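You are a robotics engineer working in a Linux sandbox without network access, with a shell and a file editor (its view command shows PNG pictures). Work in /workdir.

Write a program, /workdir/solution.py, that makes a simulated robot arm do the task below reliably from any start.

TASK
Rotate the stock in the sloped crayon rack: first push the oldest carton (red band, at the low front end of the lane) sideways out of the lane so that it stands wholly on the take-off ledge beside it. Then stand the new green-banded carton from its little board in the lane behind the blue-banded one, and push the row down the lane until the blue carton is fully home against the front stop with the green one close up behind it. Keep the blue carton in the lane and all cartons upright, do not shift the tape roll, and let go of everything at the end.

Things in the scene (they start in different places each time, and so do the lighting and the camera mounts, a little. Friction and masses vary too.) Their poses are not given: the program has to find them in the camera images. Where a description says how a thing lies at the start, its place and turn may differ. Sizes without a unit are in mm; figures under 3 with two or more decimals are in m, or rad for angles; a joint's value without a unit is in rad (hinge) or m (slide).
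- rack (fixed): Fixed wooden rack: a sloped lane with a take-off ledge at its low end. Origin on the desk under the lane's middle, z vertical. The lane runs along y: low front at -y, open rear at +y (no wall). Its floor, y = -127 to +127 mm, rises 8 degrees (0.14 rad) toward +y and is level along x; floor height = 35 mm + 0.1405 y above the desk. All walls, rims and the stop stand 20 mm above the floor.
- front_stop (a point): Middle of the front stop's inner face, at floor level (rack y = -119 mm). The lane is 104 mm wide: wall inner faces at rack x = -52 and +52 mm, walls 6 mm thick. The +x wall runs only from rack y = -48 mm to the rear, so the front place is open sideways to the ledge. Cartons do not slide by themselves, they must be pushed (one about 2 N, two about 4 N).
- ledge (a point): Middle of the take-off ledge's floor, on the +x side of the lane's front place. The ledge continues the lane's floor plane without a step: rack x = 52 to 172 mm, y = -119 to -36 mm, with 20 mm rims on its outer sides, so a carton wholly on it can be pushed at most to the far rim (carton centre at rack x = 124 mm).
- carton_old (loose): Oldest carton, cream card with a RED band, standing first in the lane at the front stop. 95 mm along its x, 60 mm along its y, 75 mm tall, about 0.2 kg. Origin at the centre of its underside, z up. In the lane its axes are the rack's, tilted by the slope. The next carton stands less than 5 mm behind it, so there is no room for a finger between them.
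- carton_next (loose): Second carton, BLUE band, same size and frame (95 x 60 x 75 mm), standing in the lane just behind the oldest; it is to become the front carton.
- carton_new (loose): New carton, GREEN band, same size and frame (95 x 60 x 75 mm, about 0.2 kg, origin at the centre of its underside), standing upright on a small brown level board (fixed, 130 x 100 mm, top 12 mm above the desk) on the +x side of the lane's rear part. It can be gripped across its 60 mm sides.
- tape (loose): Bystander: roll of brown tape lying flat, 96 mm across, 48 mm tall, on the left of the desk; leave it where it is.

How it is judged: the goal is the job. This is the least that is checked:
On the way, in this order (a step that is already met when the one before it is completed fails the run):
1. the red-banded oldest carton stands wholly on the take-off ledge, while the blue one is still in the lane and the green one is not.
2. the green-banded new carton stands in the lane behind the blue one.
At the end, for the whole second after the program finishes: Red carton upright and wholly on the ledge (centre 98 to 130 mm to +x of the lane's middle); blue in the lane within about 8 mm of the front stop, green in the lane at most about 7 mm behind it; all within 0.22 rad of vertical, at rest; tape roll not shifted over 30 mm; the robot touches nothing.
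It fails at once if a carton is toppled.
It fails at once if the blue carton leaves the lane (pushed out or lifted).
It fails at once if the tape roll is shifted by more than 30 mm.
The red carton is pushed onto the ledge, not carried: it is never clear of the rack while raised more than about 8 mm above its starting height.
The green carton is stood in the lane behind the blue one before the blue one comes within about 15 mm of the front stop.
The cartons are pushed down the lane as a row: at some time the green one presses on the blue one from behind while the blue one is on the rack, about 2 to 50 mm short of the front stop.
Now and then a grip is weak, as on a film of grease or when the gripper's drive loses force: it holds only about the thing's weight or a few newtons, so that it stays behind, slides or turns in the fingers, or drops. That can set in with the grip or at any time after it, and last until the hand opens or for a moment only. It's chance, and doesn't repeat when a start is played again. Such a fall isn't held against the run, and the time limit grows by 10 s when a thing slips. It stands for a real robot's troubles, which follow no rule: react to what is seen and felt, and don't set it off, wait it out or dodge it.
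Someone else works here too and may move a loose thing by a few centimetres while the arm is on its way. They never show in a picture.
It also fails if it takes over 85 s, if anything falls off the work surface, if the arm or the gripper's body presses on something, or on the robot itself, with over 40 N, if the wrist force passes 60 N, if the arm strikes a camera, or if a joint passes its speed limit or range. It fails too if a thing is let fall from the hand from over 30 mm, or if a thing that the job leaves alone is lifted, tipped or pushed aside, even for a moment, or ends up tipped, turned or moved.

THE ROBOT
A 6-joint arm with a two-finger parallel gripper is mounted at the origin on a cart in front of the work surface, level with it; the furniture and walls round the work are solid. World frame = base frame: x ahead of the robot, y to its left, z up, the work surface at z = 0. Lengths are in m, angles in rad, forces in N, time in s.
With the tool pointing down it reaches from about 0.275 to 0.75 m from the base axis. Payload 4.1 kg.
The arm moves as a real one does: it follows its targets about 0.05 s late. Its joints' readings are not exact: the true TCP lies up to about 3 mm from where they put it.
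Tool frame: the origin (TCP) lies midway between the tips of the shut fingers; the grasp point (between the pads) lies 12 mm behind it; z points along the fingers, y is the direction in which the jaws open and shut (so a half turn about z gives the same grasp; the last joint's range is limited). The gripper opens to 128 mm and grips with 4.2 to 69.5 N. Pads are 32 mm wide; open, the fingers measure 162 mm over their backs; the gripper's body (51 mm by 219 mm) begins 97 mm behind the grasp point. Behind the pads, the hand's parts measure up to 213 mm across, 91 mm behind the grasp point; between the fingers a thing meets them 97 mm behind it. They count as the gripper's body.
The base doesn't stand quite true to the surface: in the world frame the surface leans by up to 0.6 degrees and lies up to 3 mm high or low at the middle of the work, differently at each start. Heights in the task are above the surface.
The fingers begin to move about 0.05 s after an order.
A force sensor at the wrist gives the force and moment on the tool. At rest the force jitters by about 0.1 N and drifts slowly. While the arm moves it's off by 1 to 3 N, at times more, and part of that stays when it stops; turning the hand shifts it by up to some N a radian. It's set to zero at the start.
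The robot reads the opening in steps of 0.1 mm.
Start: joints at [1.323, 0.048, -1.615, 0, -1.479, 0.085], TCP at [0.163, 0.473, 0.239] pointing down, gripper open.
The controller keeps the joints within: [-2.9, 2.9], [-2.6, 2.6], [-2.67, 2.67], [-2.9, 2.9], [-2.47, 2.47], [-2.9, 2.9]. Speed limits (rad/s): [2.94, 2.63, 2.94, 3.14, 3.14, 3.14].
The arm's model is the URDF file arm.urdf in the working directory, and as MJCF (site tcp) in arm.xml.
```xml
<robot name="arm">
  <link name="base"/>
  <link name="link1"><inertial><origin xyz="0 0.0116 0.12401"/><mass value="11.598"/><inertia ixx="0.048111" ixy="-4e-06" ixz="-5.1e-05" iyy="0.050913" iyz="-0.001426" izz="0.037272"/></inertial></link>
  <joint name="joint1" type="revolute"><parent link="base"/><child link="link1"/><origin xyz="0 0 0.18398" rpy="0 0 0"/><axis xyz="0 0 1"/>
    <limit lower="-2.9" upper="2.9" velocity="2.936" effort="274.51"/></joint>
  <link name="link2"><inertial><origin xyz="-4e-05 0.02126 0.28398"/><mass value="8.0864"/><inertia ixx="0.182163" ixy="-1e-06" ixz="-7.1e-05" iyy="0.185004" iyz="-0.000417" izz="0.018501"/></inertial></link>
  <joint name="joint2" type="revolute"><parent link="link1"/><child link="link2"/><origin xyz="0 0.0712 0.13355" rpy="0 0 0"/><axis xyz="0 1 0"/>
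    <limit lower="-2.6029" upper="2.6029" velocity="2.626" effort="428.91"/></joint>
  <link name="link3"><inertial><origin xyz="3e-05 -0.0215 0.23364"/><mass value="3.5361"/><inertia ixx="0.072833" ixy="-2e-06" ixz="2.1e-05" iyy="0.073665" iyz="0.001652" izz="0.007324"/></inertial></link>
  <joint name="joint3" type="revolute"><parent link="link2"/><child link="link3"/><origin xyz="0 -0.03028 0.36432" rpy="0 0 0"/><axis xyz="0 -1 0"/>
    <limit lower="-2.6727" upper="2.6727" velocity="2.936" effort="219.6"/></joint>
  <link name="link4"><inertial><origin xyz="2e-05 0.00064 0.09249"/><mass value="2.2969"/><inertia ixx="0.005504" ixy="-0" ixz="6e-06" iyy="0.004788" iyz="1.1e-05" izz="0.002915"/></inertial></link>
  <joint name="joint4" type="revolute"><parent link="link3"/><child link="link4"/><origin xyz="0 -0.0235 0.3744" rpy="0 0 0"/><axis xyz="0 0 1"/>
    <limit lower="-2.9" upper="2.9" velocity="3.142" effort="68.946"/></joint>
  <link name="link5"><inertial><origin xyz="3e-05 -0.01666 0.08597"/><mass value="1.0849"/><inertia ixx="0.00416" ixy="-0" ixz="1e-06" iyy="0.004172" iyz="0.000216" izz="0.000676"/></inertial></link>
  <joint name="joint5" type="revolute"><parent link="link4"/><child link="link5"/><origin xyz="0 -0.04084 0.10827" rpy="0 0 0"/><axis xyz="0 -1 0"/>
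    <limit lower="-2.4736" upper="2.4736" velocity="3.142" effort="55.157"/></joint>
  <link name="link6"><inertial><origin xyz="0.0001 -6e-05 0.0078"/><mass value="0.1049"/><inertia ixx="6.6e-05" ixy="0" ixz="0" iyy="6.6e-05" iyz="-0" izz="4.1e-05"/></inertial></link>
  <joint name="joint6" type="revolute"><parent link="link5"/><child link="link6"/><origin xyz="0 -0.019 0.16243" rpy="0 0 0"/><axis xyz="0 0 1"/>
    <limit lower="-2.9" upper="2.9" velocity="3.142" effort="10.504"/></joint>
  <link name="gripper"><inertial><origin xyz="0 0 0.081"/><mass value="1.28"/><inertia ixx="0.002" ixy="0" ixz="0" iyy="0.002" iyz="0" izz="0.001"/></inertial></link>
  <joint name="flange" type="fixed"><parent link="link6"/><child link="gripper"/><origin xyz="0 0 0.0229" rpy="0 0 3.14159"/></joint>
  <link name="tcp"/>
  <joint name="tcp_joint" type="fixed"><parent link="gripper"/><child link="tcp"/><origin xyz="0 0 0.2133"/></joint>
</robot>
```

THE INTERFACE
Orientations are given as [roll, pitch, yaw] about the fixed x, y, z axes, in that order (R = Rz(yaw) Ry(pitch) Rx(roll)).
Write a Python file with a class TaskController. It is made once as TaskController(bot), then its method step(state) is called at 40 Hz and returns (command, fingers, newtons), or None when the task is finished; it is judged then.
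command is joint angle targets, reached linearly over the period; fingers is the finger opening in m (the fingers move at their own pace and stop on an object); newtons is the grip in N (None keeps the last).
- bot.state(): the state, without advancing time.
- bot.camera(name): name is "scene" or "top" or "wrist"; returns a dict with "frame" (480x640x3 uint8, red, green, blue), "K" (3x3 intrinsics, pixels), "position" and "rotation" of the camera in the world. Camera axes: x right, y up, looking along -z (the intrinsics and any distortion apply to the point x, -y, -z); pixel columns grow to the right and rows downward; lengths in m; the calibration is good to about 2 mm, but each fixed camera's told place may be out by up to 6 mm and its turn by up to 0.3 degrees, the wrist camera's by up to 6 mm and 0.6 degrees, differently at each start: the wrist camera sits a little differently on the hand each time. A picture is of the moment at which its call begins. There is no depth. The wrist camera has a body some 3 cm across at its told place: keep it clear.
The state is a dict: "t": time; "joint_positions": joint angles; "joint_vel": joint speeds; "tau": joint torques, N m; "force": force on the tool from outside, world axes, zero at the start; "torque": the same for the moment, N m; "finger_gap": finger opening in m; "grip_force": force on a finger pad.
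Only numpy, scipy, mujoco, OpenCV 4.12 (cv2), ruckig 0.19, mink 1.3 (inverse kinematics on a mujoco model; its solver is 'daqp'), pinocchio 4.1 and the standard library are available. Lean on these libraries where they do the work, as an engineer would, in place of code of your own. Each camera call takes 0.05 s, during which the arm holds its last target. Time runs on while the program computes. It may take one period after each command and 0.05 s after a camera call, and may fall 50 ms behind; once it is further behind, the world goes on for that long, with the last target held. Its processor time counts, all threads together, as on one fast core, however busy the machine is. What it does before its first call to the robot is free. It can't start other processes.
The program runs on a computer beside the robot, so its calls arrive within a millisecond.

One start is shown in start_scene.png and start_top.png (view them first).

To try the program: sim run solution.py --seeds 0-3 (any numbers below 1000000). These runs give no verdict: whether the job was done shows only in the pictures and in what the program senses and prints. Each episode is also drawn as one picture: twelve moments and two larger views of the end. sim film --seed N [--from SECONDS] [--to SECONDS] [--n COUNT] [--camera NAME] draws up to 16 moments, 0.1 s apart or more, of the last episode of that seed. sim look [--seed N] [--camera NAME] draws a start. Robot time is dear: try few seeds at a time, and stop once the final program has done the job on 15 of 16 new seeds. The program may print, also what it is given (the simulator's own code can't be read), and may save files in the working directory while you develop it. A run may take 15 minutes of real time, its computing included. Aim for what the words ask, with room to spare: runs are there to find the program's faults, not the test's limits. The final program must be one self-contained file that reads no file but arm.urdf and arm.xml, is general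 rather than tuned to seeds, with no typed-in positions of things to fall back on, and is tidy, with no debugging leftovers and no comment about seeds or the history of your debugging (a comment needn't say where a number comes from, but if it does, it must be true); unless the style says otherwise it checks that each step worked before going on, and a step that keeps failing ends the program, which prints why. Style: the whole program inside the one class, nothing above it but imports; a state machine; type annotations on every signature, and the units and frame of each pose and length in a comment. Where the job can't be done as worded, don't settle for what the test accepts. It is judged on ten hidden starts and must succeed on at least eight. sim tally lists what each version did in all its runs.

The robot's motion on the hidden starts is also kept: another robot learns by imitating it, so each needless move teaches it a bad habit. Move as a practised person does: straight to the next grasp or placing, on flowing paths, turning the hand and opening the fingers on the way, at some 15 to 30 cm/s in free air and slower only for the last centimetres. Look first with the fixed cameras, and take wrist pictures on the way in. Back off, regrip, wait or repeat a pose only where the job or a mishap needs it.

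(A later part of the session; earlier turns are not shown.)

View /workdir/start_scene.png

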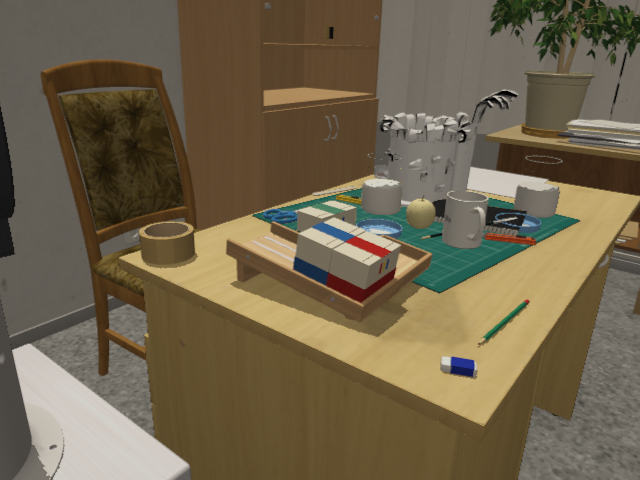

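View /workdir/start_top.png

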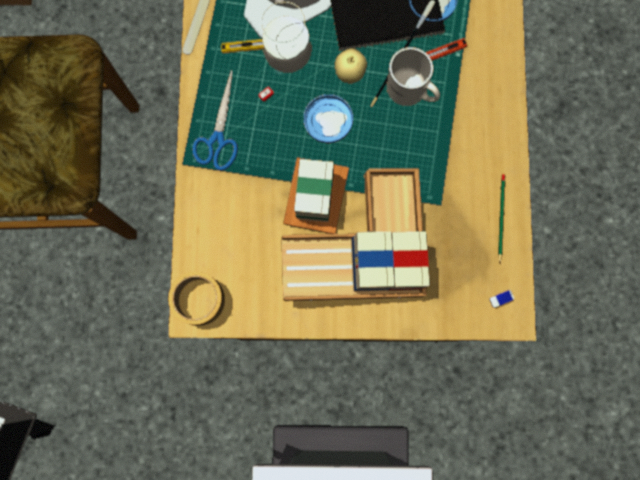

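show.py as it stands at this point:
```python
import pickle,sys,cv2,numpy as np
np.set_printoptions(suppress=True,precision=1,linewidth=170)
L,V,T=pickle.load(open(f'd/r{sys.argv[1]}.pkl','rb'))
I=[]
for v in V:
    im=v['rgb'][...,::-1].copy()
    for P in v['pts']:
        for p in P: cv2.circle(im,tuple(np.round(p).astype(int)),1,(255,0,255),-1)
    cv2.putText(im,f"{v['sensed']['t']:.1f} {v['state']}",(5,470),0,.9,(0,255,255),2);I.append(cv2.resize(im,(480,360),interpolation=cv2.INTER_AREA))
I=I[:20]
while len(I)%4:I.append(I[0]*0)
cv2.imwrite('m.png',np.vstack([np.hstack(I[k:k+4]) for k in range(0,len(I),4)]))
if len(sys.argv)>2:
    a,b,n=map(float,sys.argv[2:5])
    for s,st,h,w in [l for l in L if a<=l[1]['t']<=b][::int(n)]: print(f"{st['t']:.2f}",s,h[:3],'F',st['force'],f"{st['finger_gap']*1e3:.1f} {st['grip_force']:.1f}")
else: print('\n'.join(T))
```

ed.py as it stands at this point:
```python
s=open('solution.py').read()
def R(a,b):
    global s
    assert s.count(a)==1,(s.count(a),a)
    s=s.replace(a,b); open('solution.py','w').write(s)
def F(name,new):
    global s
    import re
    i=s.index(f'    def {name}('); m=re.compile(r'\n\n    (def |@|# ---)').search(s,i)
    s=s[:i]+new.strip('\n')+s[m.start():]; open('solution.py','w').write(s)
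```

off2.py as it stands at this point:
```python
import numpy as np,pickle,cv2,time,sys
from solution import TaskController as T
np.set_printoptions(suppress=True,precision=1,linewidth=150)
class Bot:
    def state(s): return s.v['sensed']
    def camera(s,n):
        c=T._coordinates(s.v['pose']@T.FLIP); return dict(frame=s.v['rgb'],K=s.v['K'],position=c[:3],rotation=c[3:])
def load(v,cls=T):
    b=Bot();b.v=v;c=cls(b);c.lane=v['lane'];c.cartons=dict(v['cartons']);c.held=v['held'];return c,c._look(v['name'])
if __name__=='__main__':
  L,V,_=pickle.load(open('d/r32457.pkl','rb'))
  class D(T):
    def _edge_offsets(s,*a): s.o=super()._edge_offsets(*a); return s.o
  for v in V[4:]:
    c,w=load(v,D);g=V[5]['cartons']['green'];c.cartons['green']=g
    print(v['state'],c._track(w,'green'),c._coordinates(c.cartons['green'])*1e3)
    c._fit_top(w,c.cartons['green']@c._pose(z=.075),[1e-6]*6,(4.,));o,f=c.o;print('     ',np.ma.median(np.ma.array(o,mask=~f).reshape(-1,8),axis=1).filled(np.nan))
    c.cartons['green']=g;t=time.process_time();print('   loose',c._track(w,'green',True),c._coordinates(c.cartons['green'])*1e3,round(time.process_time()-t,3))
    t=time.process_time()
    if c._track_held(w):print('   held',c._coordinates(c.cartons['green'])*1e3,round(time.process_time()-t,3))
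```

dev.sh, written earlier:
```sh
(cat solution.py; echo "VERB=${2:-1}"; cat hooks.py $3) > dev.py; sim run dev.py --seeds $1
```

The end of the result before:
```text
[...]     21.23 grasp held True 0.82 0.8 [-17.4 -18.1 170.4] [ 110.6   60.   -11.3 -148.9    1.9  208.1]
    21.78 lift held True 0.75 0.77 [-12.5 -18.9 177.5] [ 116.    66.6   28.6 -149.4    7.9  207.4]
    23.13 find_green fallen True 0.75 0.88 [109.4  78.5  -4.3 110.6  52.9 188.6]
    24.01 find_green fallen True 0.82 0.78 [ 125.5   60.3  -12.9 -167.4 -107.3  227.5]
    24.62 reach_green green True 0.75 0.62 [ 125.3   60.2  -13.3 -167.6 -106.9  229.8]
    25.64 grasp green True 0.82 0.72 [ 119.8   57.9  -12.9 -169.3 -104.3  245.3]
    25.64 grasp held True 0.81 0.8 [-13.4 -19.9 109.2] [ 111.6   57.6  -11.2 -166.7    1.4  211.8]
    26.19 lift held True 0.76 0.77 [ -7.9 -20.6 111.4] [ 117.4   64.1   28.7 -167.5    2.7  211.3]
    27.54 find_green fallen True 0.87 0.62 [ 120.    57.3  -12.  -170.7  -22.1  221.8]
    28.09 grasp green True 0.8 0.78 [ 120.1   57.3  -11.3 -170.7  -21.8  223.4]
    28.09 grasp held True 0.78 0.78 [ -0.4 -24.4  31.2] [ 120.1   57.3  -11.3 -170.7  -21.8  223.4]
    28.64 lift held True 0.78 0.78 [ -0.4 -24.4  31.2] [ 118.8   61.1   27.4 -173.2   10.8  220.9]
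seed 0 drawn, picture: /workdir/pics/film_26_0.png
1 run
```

```bash
cd /workdir; python3 show.py 32457 9.4 10.3 2;  sim film --seed 0 --from 9.4 --to 11 --n 16 --camera wrist; cp pics/$(ls -t pics|head -1) z.png
```

View /workdir/m.png

View /workdir/z.png

```text
9.41 carry [140.3  53.1  63.8] F [ 1.4 -1.9 -0.6] 59.9 20.0
9.46 carry [135.4  53.7  63.5] F [ 2.2 -2.4 -1.2] 59.9 20.0
9.51 carry [128.2  54.   62.8] F [ 1.3 -1.6 -2.3] 59.9 20.0
9.56 carry [118.8  54.4  61.8] F [ 2.9 -2.1 -2.8] 59.9 20.0
9.61 carry [107.6  54.9  60.8] F [ 4.2 -2.4  0.2] 59.9 20.0
9.66 carry [95.1 55.5 59.8] F [ 2.9 -2.9  1.2] 60.9 0.0
9.71 carry [81.8 56.3 59.1] F [ 2.2 -1.7 -3.3] 62.0 1.9
9.76 carry [68.  57.1 58.5] F [ 1.8 -1.1 -0.1] 62.3 0.0
9.81 carry [54.3 57.9 58.1] F [ 0.1 -1.1 -0.5] 62.4 0.0
9.86 carry [41.4 58.7 57.8] F [-0.9 -2.3  0.2] 62.4 0.0
9.91 carry [29.8 59.3 57.6] F [-0.4  0.2 -1.3] 60.9 0.0
9.96 carry [19.9 59.8 57.7] F [-1.5 -0.8 -1.2] 53.9 0.0
10.01 carry [11.9 60.1 57.9] F [-1.1  0.3 -1.6] 44.6 0.0
10.06 find_green [ 6.  60.4 58.1] F [0.3 0.3 0.1] 34.4 0.0
10.16 find_green [ 1.2 60.6 58.4] F [ 0.2 -0.7 -0.1] 13.4 0.0
10.21 find_green [ 1.7 61.  58.2] F [ 0.7 -0.9 -0.3] 18.0 0.0
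10.26 find_green [ 1.4 61.2 57.8] F [ 0.8 -1.1 -0.2] 26.5 0.0
picture: /workdir/pics/part_1_0.png
```

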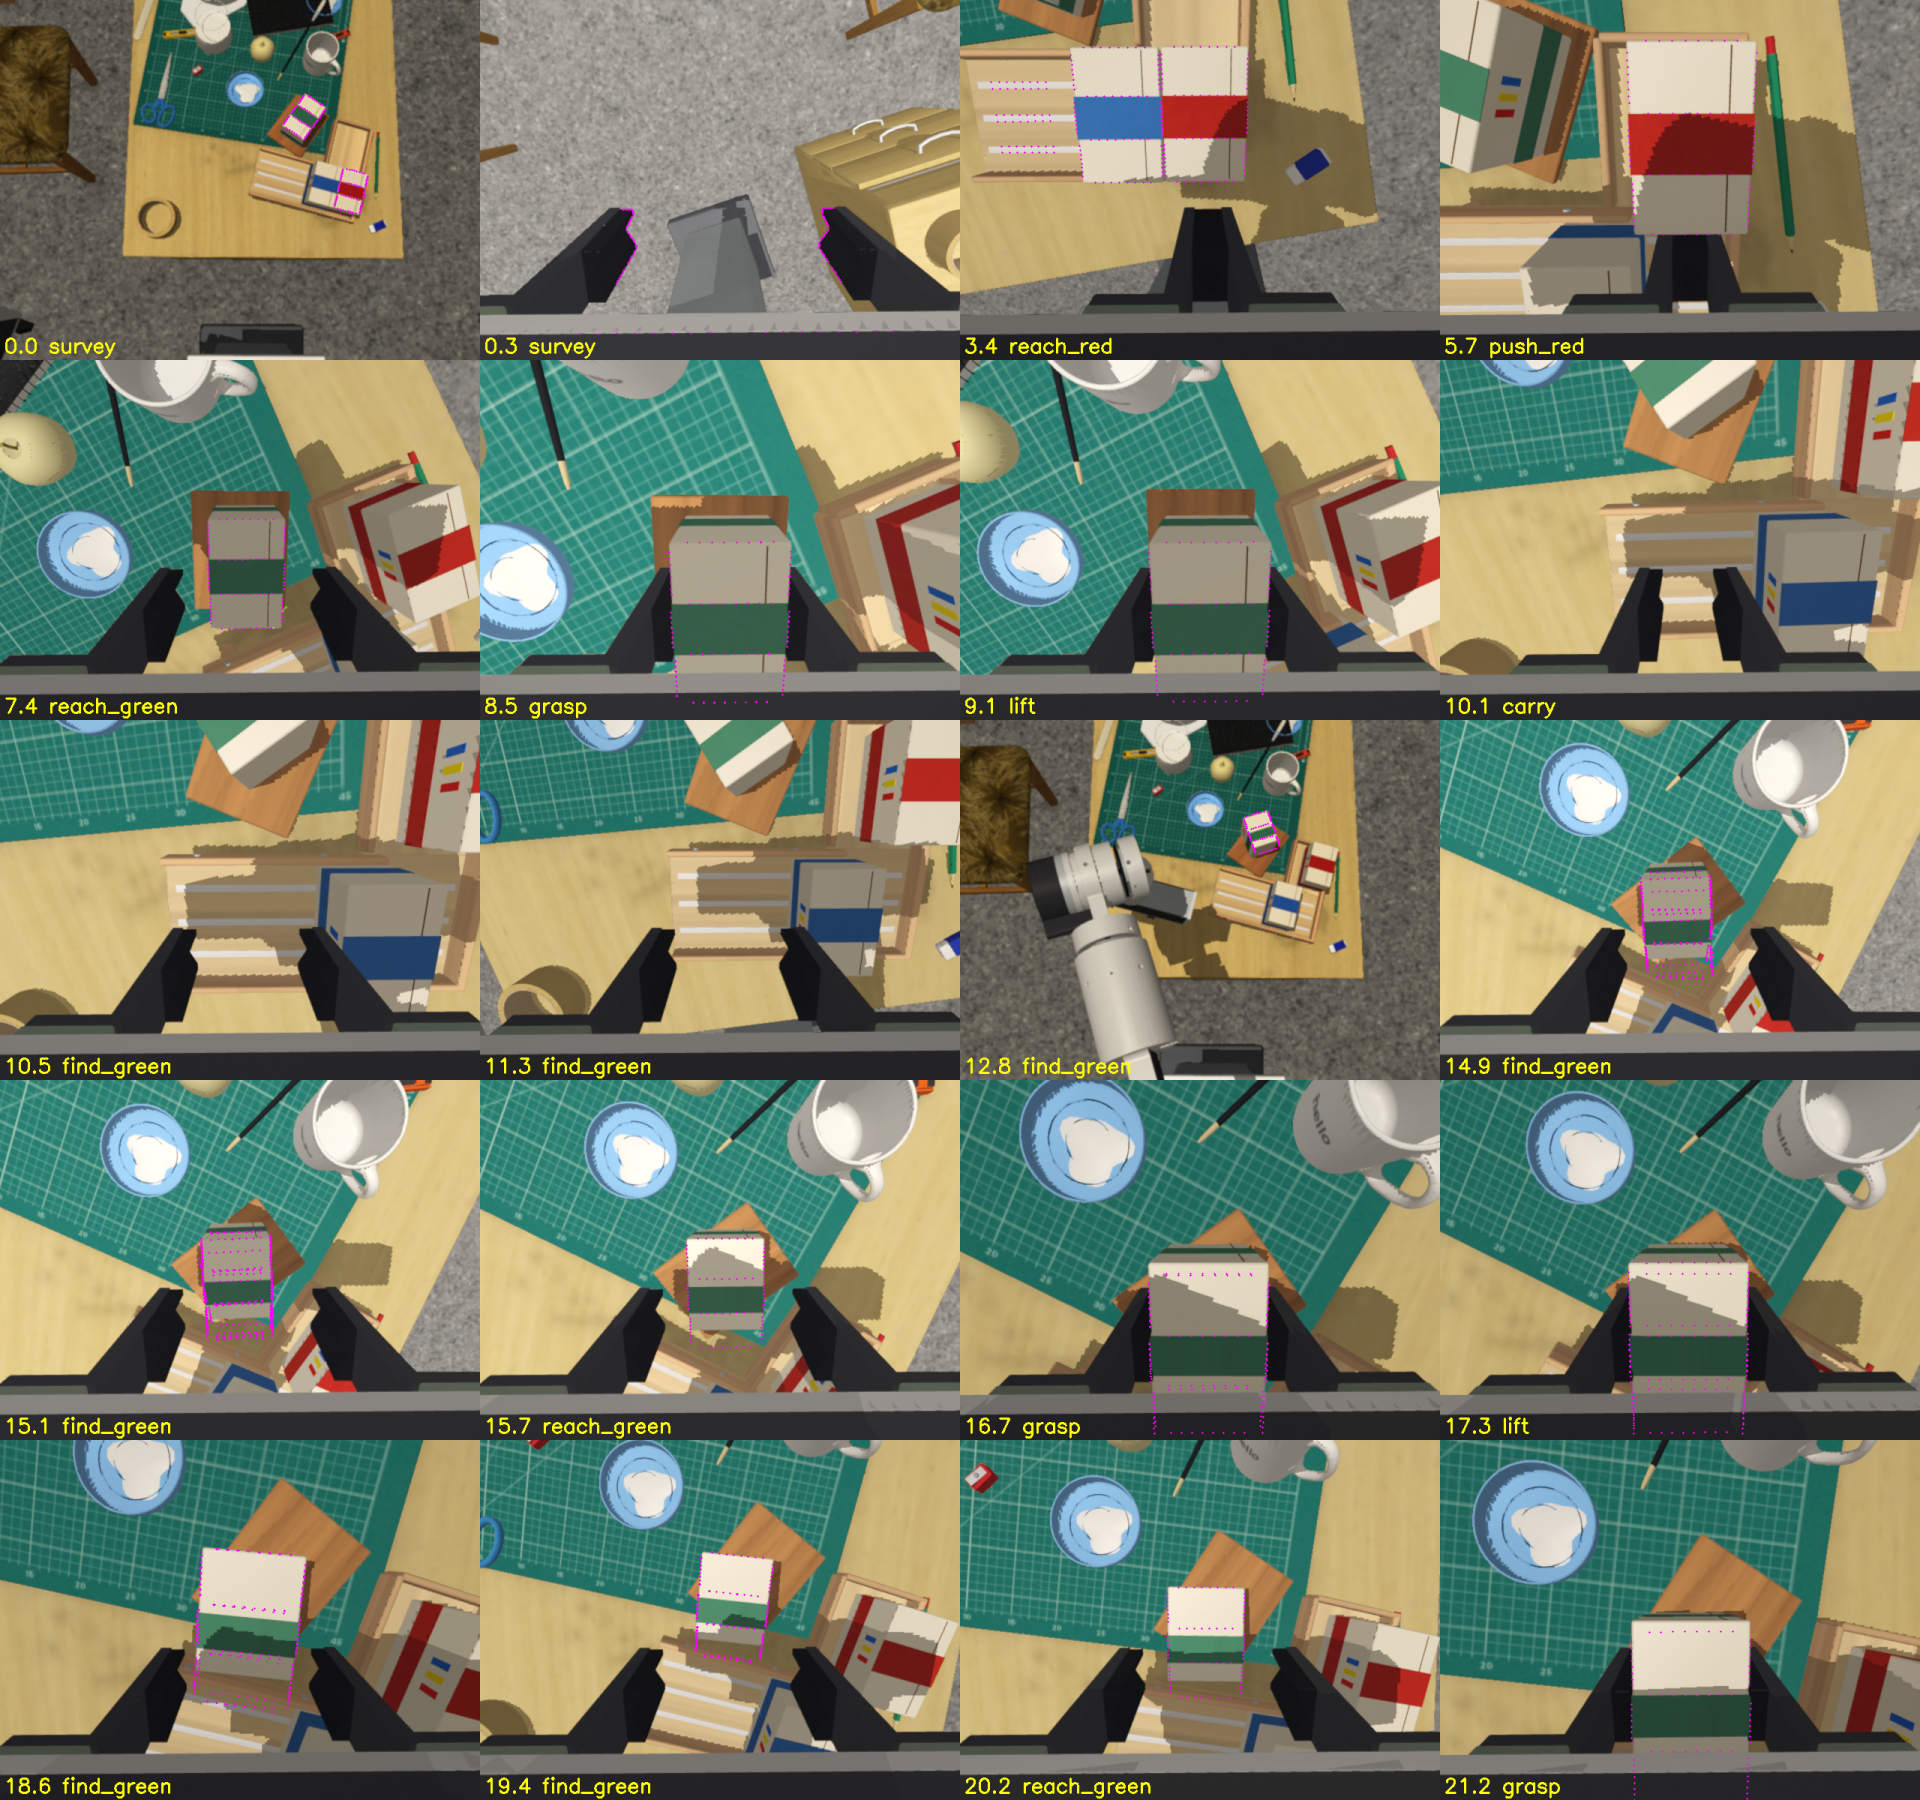

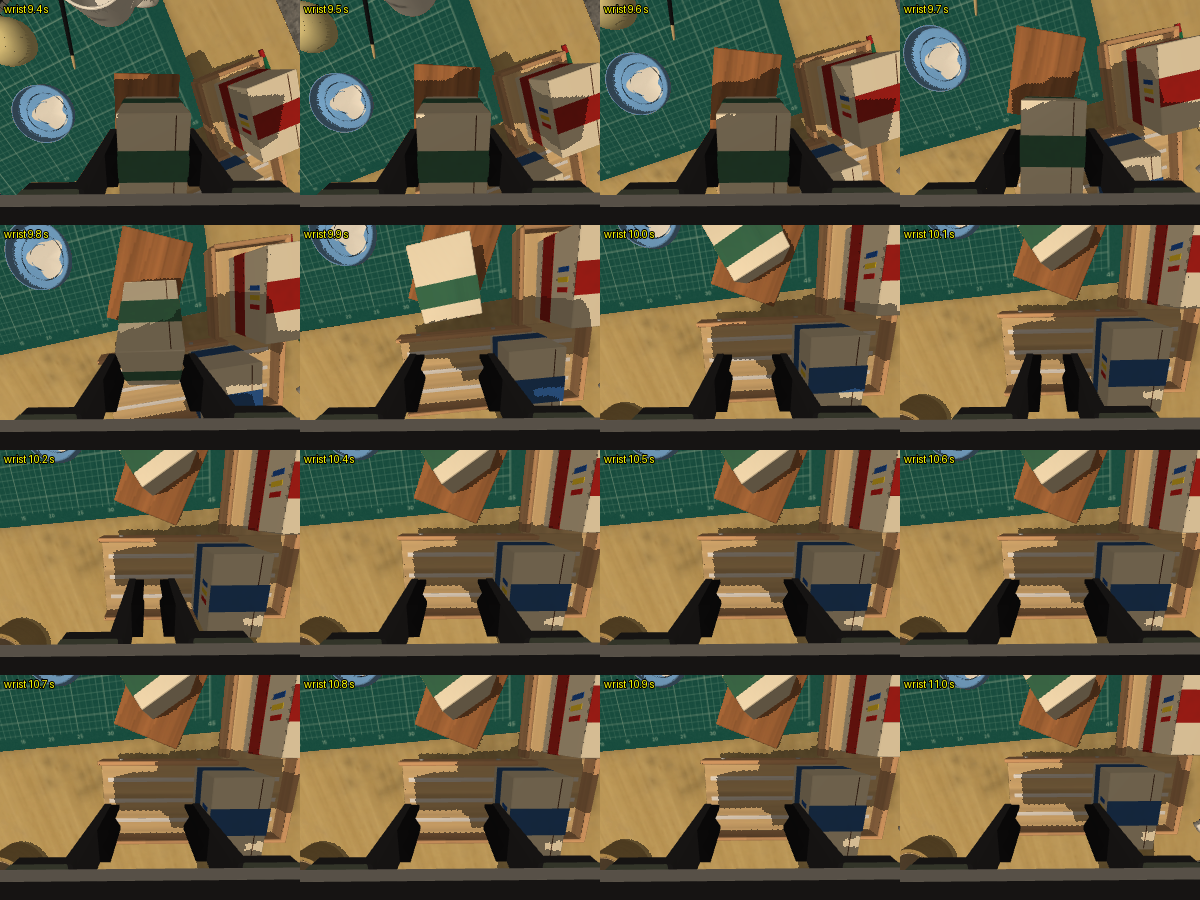

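```bash
cd /workdir; cp d/r32457.pkl d/topple.pkl; python3 - <<'E'
from ed import *
R("""        hue, spread = self.BAND_HUE[colour]
        band = (cv2.inRange(view.hsv, (hue - spread, 42, 20), (hue + spread, 255, 255))
                | cv2.inRange(view.hsv, (min(hue - spread + 180, 255), 42, 20), (255, 255, 255)))
""","        band = self._band_mask(view, colour)\n")
R("    def _match_top(",'''    def _band_mask(self, view: SimpleNamespace, colour: str) -> np.ndarray:
        hue, spread = self.BAND_HUE[colour]
        return (cv2.inRange(view.hsv, (hue - spread, 42, 20), (hue + spread, 255, 255))
                | cv2.inRange(view.hsv, (min(hue - spread + 180, 255), 42, 20), (255, 255, 255)))

    def _band_is_full(self, view: SimpleNamespace, colour: str, carton: np.ndarray) -> bool:
        """Whether the band at a carton pose (world) has its full width; a toppled one shows a narrower band."""
        band = self._band_mask(view, colour)
        for x in (-0.012, 0.012):  # m, carton frame
            row = self._apply(carton, np.linspace((x, -0.024, self.HEIGHT), (x, 0.024, self.HEIGHT), 12))
            plain = self._sample(band, self._project(view, row)[None])[0] < 128
            if np.mean(plain & self._in_sight(view, row)) > 0.6:
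                return False
        return True

    def _match_top(''')
R("if share > best:","if share > best and self._band_is_full(view, colour, pose):")
R("""        yield from self._move(self._pose(z=self.SEARCH_Z - self.goal[2]) @ self._pose(*self.goal),
                              self.FAST, blend=0.003)
""","""        yield from self._move(self._pose(z=self.SEARCH_Z - self.goal[2]) @ self._pose(*self.goal),
                              self.FAST, blend=0.005 if seen else 0.02)
        if not seen:
            self.cartons["green"] = self.lane @ self._pose(0.08, self._in_lane("green")[1], roll=-self.SLOPE)
            x, y, _, _, _, yaw = self._coordinates(self.cartons["green"])  # world, between lane and board
            yield from self._move(self._pose(x, y, self.SEARCH_Z, yaw=yaw), self.FAST, blend=0.005)
""")
R("GRIP, LIGHT_GRIP = 20.0","GRIP, LIGHT_GRIP = 16.0")
R("""        return self._search(view, "green", guesses, np.arange(-0.6, 0.61, 0.2), (0.02, 0.02, 0.02, 0.2, 0.2, 0.2))
""","""        if not self._search(view, "green", guesses, np.arange(-0.6, 0.61, 0.2), (0.02,) * 3 + (0.2,) * 3):
            return False
        x, y, z, roll, pitch, yaw = self._coordinates(self.cartons["green"] @ self._pose(z=self.HEIGHT))
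        if np.hypot(roll, pitch) < 0.05:  # level, within measuring noise
            self.cartons["green"] = self._pose(x, y, z - self.HEIGHT, yaw=yaw)
        return True
""")
E
cat > t.py <<'E'
from off2 import *
import glob
for f in ['d/topple.pkl']+[g for g in glob.glob('d/r*.pkl') if '32457' not in g]:
    L,V,_=pickle.load(open(f,'rb'));o=[]
    for v in V[4:]:
        if v['name']=='wrist':
            c,w=load(v);o.append(v['state'][:3]+str(int(c._track_fallen(w))))
    print(f,*o)
E
python3 t.py; sh dev.sh 2-4 0 inj.py
```

```text
d/topple.pkl rea1 gra1 lif1 car0 fin0 fin0 fin0 fin0 rea1 gra1 lif1 fin0 fin0 rea0 gra1 lif1 fin1 fin0 rea0 gra1 lif1 fin1 gra1 lif1
d/r31827.pkl rea1 gra1 lif1 car0 set1 set1 wit1
d/r30098.pkl rea1 gra1 lif1 fin1 gra1 lif1 car0 set1 set1 wit1
d/r33417.pkl rea1 gra1 lif0 car0 set1 set1 wit1
d/r30798.pkl rea1 gra1 lif1 car0 set1 set1 wit1
d/r31917.pkl rea1 gra1 lif1 car0 set1 set1 wit1
d/r31212.pkl rea1 gra1 lif1 car0 set1 set1 wit1
d/r33522.pkl rea1 gra1 lif1 car0 fin0 fin1 rea1 gra1 lif1 car0 set1 set1 wit1
unused [] missing set()
seed 2: ran (22.32 s, 0.23 s of it while the program computed)
  peaks (forces smoothed over 0.04 s; joint_speed as a share of its limit): {'wrist_N': 22.07, 'joint_speed': 0.45}
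  printed:
    ('drop', 62)
    9.7 s, carry: the carton slid in the fingers -> set_down
    log 30798
    11.1 s, set_down: the carton caught on a wall -> carry
    11.3 s, carry: the grip gave way or the carton met something -> put_back
    log 30798
    lane dx [1.6 2.7] red[116.6 -91.    0. ] green[ -1.3 -31.   -1.1] blue[ -1.2 -91.5  -0.7] {'carry': 24, 'set_down': 28, 'put_back': 12, 'find_green': 12, 'push_row': 7}
    21.0 s, withdraw: the stock is rotated -> done
    log 30798
seed 3: ran (21.42 s, 0.22 s of it while the program computed)
  peaks (forces smoothed over 0.04 s; joint_speed as a share of its limit): {'wrist_N': 24.02, 'joint_speed': 0.32}
  printed:
    ('drop', 30)
    10.2 s, carry: the carton slid in the fingers -> set_down
    log 31212
    log 31212
    10.5 s, set_down: the carton caught on a wall -> carry
    10.7 s, carry: the grip gave way or the carton met something -> put_back
    log 31212
    lane dx [-1.2  3. ] red[113.  -90.3   0.6] green[  0.1 -30.6  -1.9] blue[ -4.9 -91.1  -1.7] {'carry': 25, 'set_down': 30, 'put_back': 22, 'find_green': 14, 'push_row': 14, 'withdraw': 11}
    20.1 s, withdraw: the stock is rotated -> done
    log 31212
seed 4: ran (17.81 s, 0.13 s of it while the program computed)
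  peaks (forces smoothed over 0.04 s; joint_speed as a share of its limit): {'wrist_N': 10.03, 'joint_speed': 0.31}
  printed:
    ('lane', 7)
    10.2 s, set_down: the carton caught on a wall -> carry
    lane dx [0. 0.] red[110.  -90.6   0. ] green[ -0.5 -30.1   0.6] blue[ -3.8 -90.9   0.2] {'set_down': 13, 'push_row': 11, 'withdraw': 8}
    16.5 s, withdraw: the stock is rotated -> done
    log 33417
seed 2 drawn, picture: /workdir/pics/film_29_2.png
seed 3 drawn, picture: /workdir/pics/film_29_3.png
seed 4 drawn, picture: /workdir/pics/film_29_4.png
3 run
```

```bash
cd /workdir; python3 show.py 31212 | tail -n +9; python3 show.py 31212 9.9 11.2 2; python3 show.py 30798 | tail -n +9;python3 show.py 30798 9.6 11.8 3
```

View /workdir/m.png

```text
9.27 lift held True 0.86 0.77 [  0.6 -23.   -0.4] [ 144.9   88.1   27.6 -139.6    9.9   98. ]
10.22 carry held True 0.84 0.84 [   9.6  -44.6 -252. ] [  14.6   62.4   12.3   -7.8 -248.2    6.1]
10.22 carry blue True 0.77 0.89 [ -3.7 -28.   -0.2  -0.   -0.   -3.5]
10.49 set_down held True 0.87 0.8 [   9.6  -44.6 -252. ] [  11.8   61.4   12.5   -0.6 -246.1    2.3]
10.89 find_green fallen True 0.83 0.88 [  14.5   61.4   11.9    3.7 -244.3    1.6]
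11.57 find_green fallen True 0.8 0.88 [  14.1   61.9   11.7    6.1 -240.9   -0.4]
12.17 reach_green green True 0.89 0.99 [  14.1   61.7   11.3    5.9 -240.9    0.4]
13.17 grasp green True 0.87 0.82 [  14.4   61.4   12.1    5.5 -240.9    2.2]
13.17 grasp held True 0.86 0.77 [  1.1 -22.2  -2.3] [  14.4   61.4   12.1    5.5 -240.9    2.2]
13.62 lift held True 0.86 0.8 [  1.1 -22.2  -2.3] [  14.    64.8   34.8    5.9 -241.6    2. ]
14.22 carry held True 0.86 0.8 [  1.1 -22.2  -2.3] [  2.   61.7  37.7   0.7 -36.6   0.4]
14.22 carry blue True 0.81 0.98 [ -3.8 -28.2  -0.5   0.   -0.   -1.5]
15.37 set_down held True 0.86 0.82 [  1.1 -22.2  -2.3] [ 0.5 60.2  0.6 -0.3 -1.2  0.5]
15.57 set_down green True 0.87 0.82 [ 0.6 60.1  0.9  0.  -0.  -0.4]
20.07 withdraw green True 0.86 0.83 [  0.1 -30.6  -1.9   0.    0.   -4.2]
20.07 withdraw blue True 0.89 0.86 [ -4.9 -91.1  -1.7   0.   -0.   -3.6]
20.07 withdraw red True 0.87 1.0 [113.  -90.3   0.6   0.    0.   -4.6]
9.92 carry [65.1 76.4 57.1] F [ 0.7 -0.1 -1.1] 59.9 16.0
9.97 carry [51.7 73.5 56.5] F [-0.2 -1.9 -3.4] 59.9 16.0
10.02 carry [39.2 70.8 56.2] F [-1.3  0.3 -3.4] 59.9 16.0
10.07 carry [28.  68.3 56.1] F [-0.5  1.  -1.2] 61.5 0.1
10.12 carry [18.5 66.  56.2] F [-1.7  0.1 -0.6] 62.1 0.0
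10.17 carry [10.8 64.1 56.5] F [-1.4 -0.1 -0.8] 62.4 0.0
10.22 set_down [ 5.1 62.7 56.9] F [-1.  -1.  -0.5] 62.4 0.0
10.32 set_down [ 1.1 61.4 57.4] F [-0.9 -1.2  0. ] 62.4 0.0
10.37 set_down [ 1.9 61.4 57.1] F [-9.3 -2.  16.7] 59.9 16.0
10.42 set_down [ 2.  61.4 56.9] F [-11.3   0.   26.8] 59.9 16.0
10.47 set_down [ 2.4 61.4 57.1] F [-6.5 -2.7 10.2] 59.9 16.0
10.57 carry [ 2.4 61.5 57.1] F [-8.5 -2.9 14.1] 59.9 16.0
10.62 carry [ 2.5 61.4 57. ] F [-11.5  -4.   20.7] 59.9 16.0
10.67 put_back [ 2.6 61.5 56.9] F [-10.7  -4.   18.8] 59.9 16.0
10.72 put_back [ 3.1 61.4 56.7] F [-6.1 -2.  12.1] 60.0 7.0
10.77 find_green [ 3.2 61.4 56.5] F [-5.4 -1.5 12.3] 60.0 7.0
10.82 find_green [ 3.6 61.3 56.3] F [ 0.1  0.  -0.8] 61.5 0.0
10.87 find_green [ 3.9 61.3 56.1] F [-0.1 -0.5 -0.9] 67.6 0.0
10.97 find_green [ 3.4 61.3 55.8] F [-0.1 -0.3 -0.4] 71.5 0.0
11.02 find_green [ 3.2 61.3 56. ] F [-0.1 -0.4 -0.7] 71.8 0.0
11.07 find_green [ 3.6 61.4 56.9] F [ 0.3 -0.1 -1. ] 72.0 0.0
11.12 find_green [ 3.6 61.7 58.7] F [ 0.5 -0.1 -1.7] 72.0 0.0
11.17 find_green [ 3.2 62.3 61.8] F [-0.3 -0.2 -2. ] 72.0 0.0
8.76 lift held True 0.86 0.98 [  0.6 -22.9  -0.5] [ 143.4   63.7   30.  -137.6   21.6  171.4]
9.68 carry held True 0.81 0.92 [  19.8  -40.3 -281.8] [  25.7   60.9   15.9  -10.5 -275.8   11. ]
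9.68 carry blue True 0.79 0.96 [ -4.  -28.5   0.4   0.    0.   -0.2]
11.13 set_down held True 0.84 0.92 [  30.9  -33.4 -529.7] [  12.1   59.6   12.4   -0.8 -243.6   -0.7]
11.48 find_green fallen True 0.8 0.85 [  15.8   59.6   12.8    3.1 -244.5   -1.9]
12.18 find_green fallen True 0.89 0.95 [  14.4   59.3   12.5   -1.6 -235.1   -5.1]
13.12 reach_green green True 0.9 0.94 [  15.6   59.1   12.5   -3.2 -235.1    1.7]
14.05 grasp green True 0.88 0.98 [  16.1   57.9   12.7   -3.6 -235.1    3.2]
14.05 grasp held True 0.87 0.98 [  1.6 -22.2  -3.9] [  16.1   57.9   12.7   -3.6 -235.1    3.2]
14.50 lift held True 0.87 0.98 [  1.6 -22.2  -3.9] [  16.2   61.9   36.3   -1.7 -238.     3.6]
15.07 carry held True 0.87 0.98 [  1.6 -22.2  -3.9] [  2.9  61.5  38.4   0.4 -46.1   1.9]
15.07 carry blue True 0.82 0.91 [ -0.4 -28.3   0.7   0.    0.    2. ]
16.25 set_down held True 0.87 0.98 [  1.6 -22.2  -3.9] [ 0.3 60.5  1.7  0.1 -0.8  0.4]
16.45 set_down green True 0.88 1.0 [ 0.1 60.4  2.   0.   0.   1.9]
20.98 withdraw green True 0.86 0.91 [ -1.3 -31.   -1.1   0.    0.   -6.4]
20.98 withdraw blue True 0.89 0.97 [ -1.2 -91.5  -0.7   0.    0.   -5. ]
20.98 withdraw red True 0.88 1.0 [116.6 -91.    0.   -0.    0.   -1.6]
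9.61 carry [16.4 61.7 55.8] F [-1.1 -1.9 -0.7] 62.4 0.0
9.68 set_down [ 6.1 61.1 56.3] F [-0.2 -1.  -2.2] 60.2 15.9
9.81 set_down [ 1.5 61.1 57.2] F [-0.6 -0.7 -1.6] 60.2 15.9
9.88 set_down [ 2.7 61.6 56.2] F [ 0.8 -0.2 -2.1] 60.2 15.9
9.96 set_down [-0.2 60.9 55.6] F [-0.6 -1.4 -1.9] 60.2 15.9
10.03 set_down [-2.7 60.6 56.4] F [-1.5  0.5 -1. ] 60.2 15.9
10.11 set_down [-1.9 60.8 57.2] F [ 0.  -0.8 -1.5] 60.2 15.9
10.18 set_down [-1.4 60.8 57.1] F [-0.5 -0.9 -1.7] 60.2 15.9
10.26 set_down [-1.9 60.6 56.7] F [-0.4 -1.3  1. ] 60.2 15.9
10.33 set_down [-2.7 60.4 56.6] F [-0.1 -1.2  1.2] 60.0 16.0
10.41 set_down [-3.2 60.3 56.9] F [-0.5 -1.3  2.6] 60.0 16.0
10.48 set_down [-3.5 60.4 57.4] F [-0.7 -1.   2.3] 60.0 16.0
10.56 set_down [-3.9 60.5 57.8] F [-0.1 -1.   2.6] 59.9 16.0
10.63 set_down [-4.4 60.5 58. ] F [ 0.  -0.8  2.2] 59.9 16.0
10.71 set_down [-5.  60.5 58.1] F [ 0.6 -0.1  3.2] 59.9 16.0
10.78 set_down [-5.6 60.4 58.3] F [-0.1 -1.1  3.3] 59.9 16.0
10.86 set_down [-6.5 60.4 58.8] F [ 0.  -1.4  3.3] 59.9 16.0
10.93 set_down [-7.9 60.4 59.3] F [-0.5 -1.2  4.1] 59.9 16.0
11.01 set_down [-8.2 60.2 57.3] F [-2.7 -1.1  6.1] 59.9 16.0
11.08 set_down [-7.9 59.9 54. ] F [-3.6 -5.5 24.4] 59.9 16.0
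11.21 carry [-4.9 59.7 53.5] F [-0.1 -0.6 -0.4] 59.9 16.0
11.28 put_back [-4.8 59.7 53.3] F [-0.2 -0.5  8.3] 60.0 7.0
11.36 find_green [-4.8 59.7 53.2] F [-0.1 -1.6  8.9] 60.0 7.0
11.43 find_green [-4.8 59.7 53.2] F [-0.  -0.2  0.5] 64.7 0.0
11.56 find_green [-4.9 59.7 53.1] F [-0.4 -0.4  0.3] 71.5 0.0
11.63 find_green [-4.9 59.7 53.2] F [-0.6 -0.2 -0.4] 71.8 0.0
11.71 find_green [-4.6 60.  54.9] F [-0.1 -0.1 -0.7] 72.0 0.0
11.78 find_green [-5.  60.7 59.9] F [-0.4 -0.5 -0.3] 72.0 0.0
```

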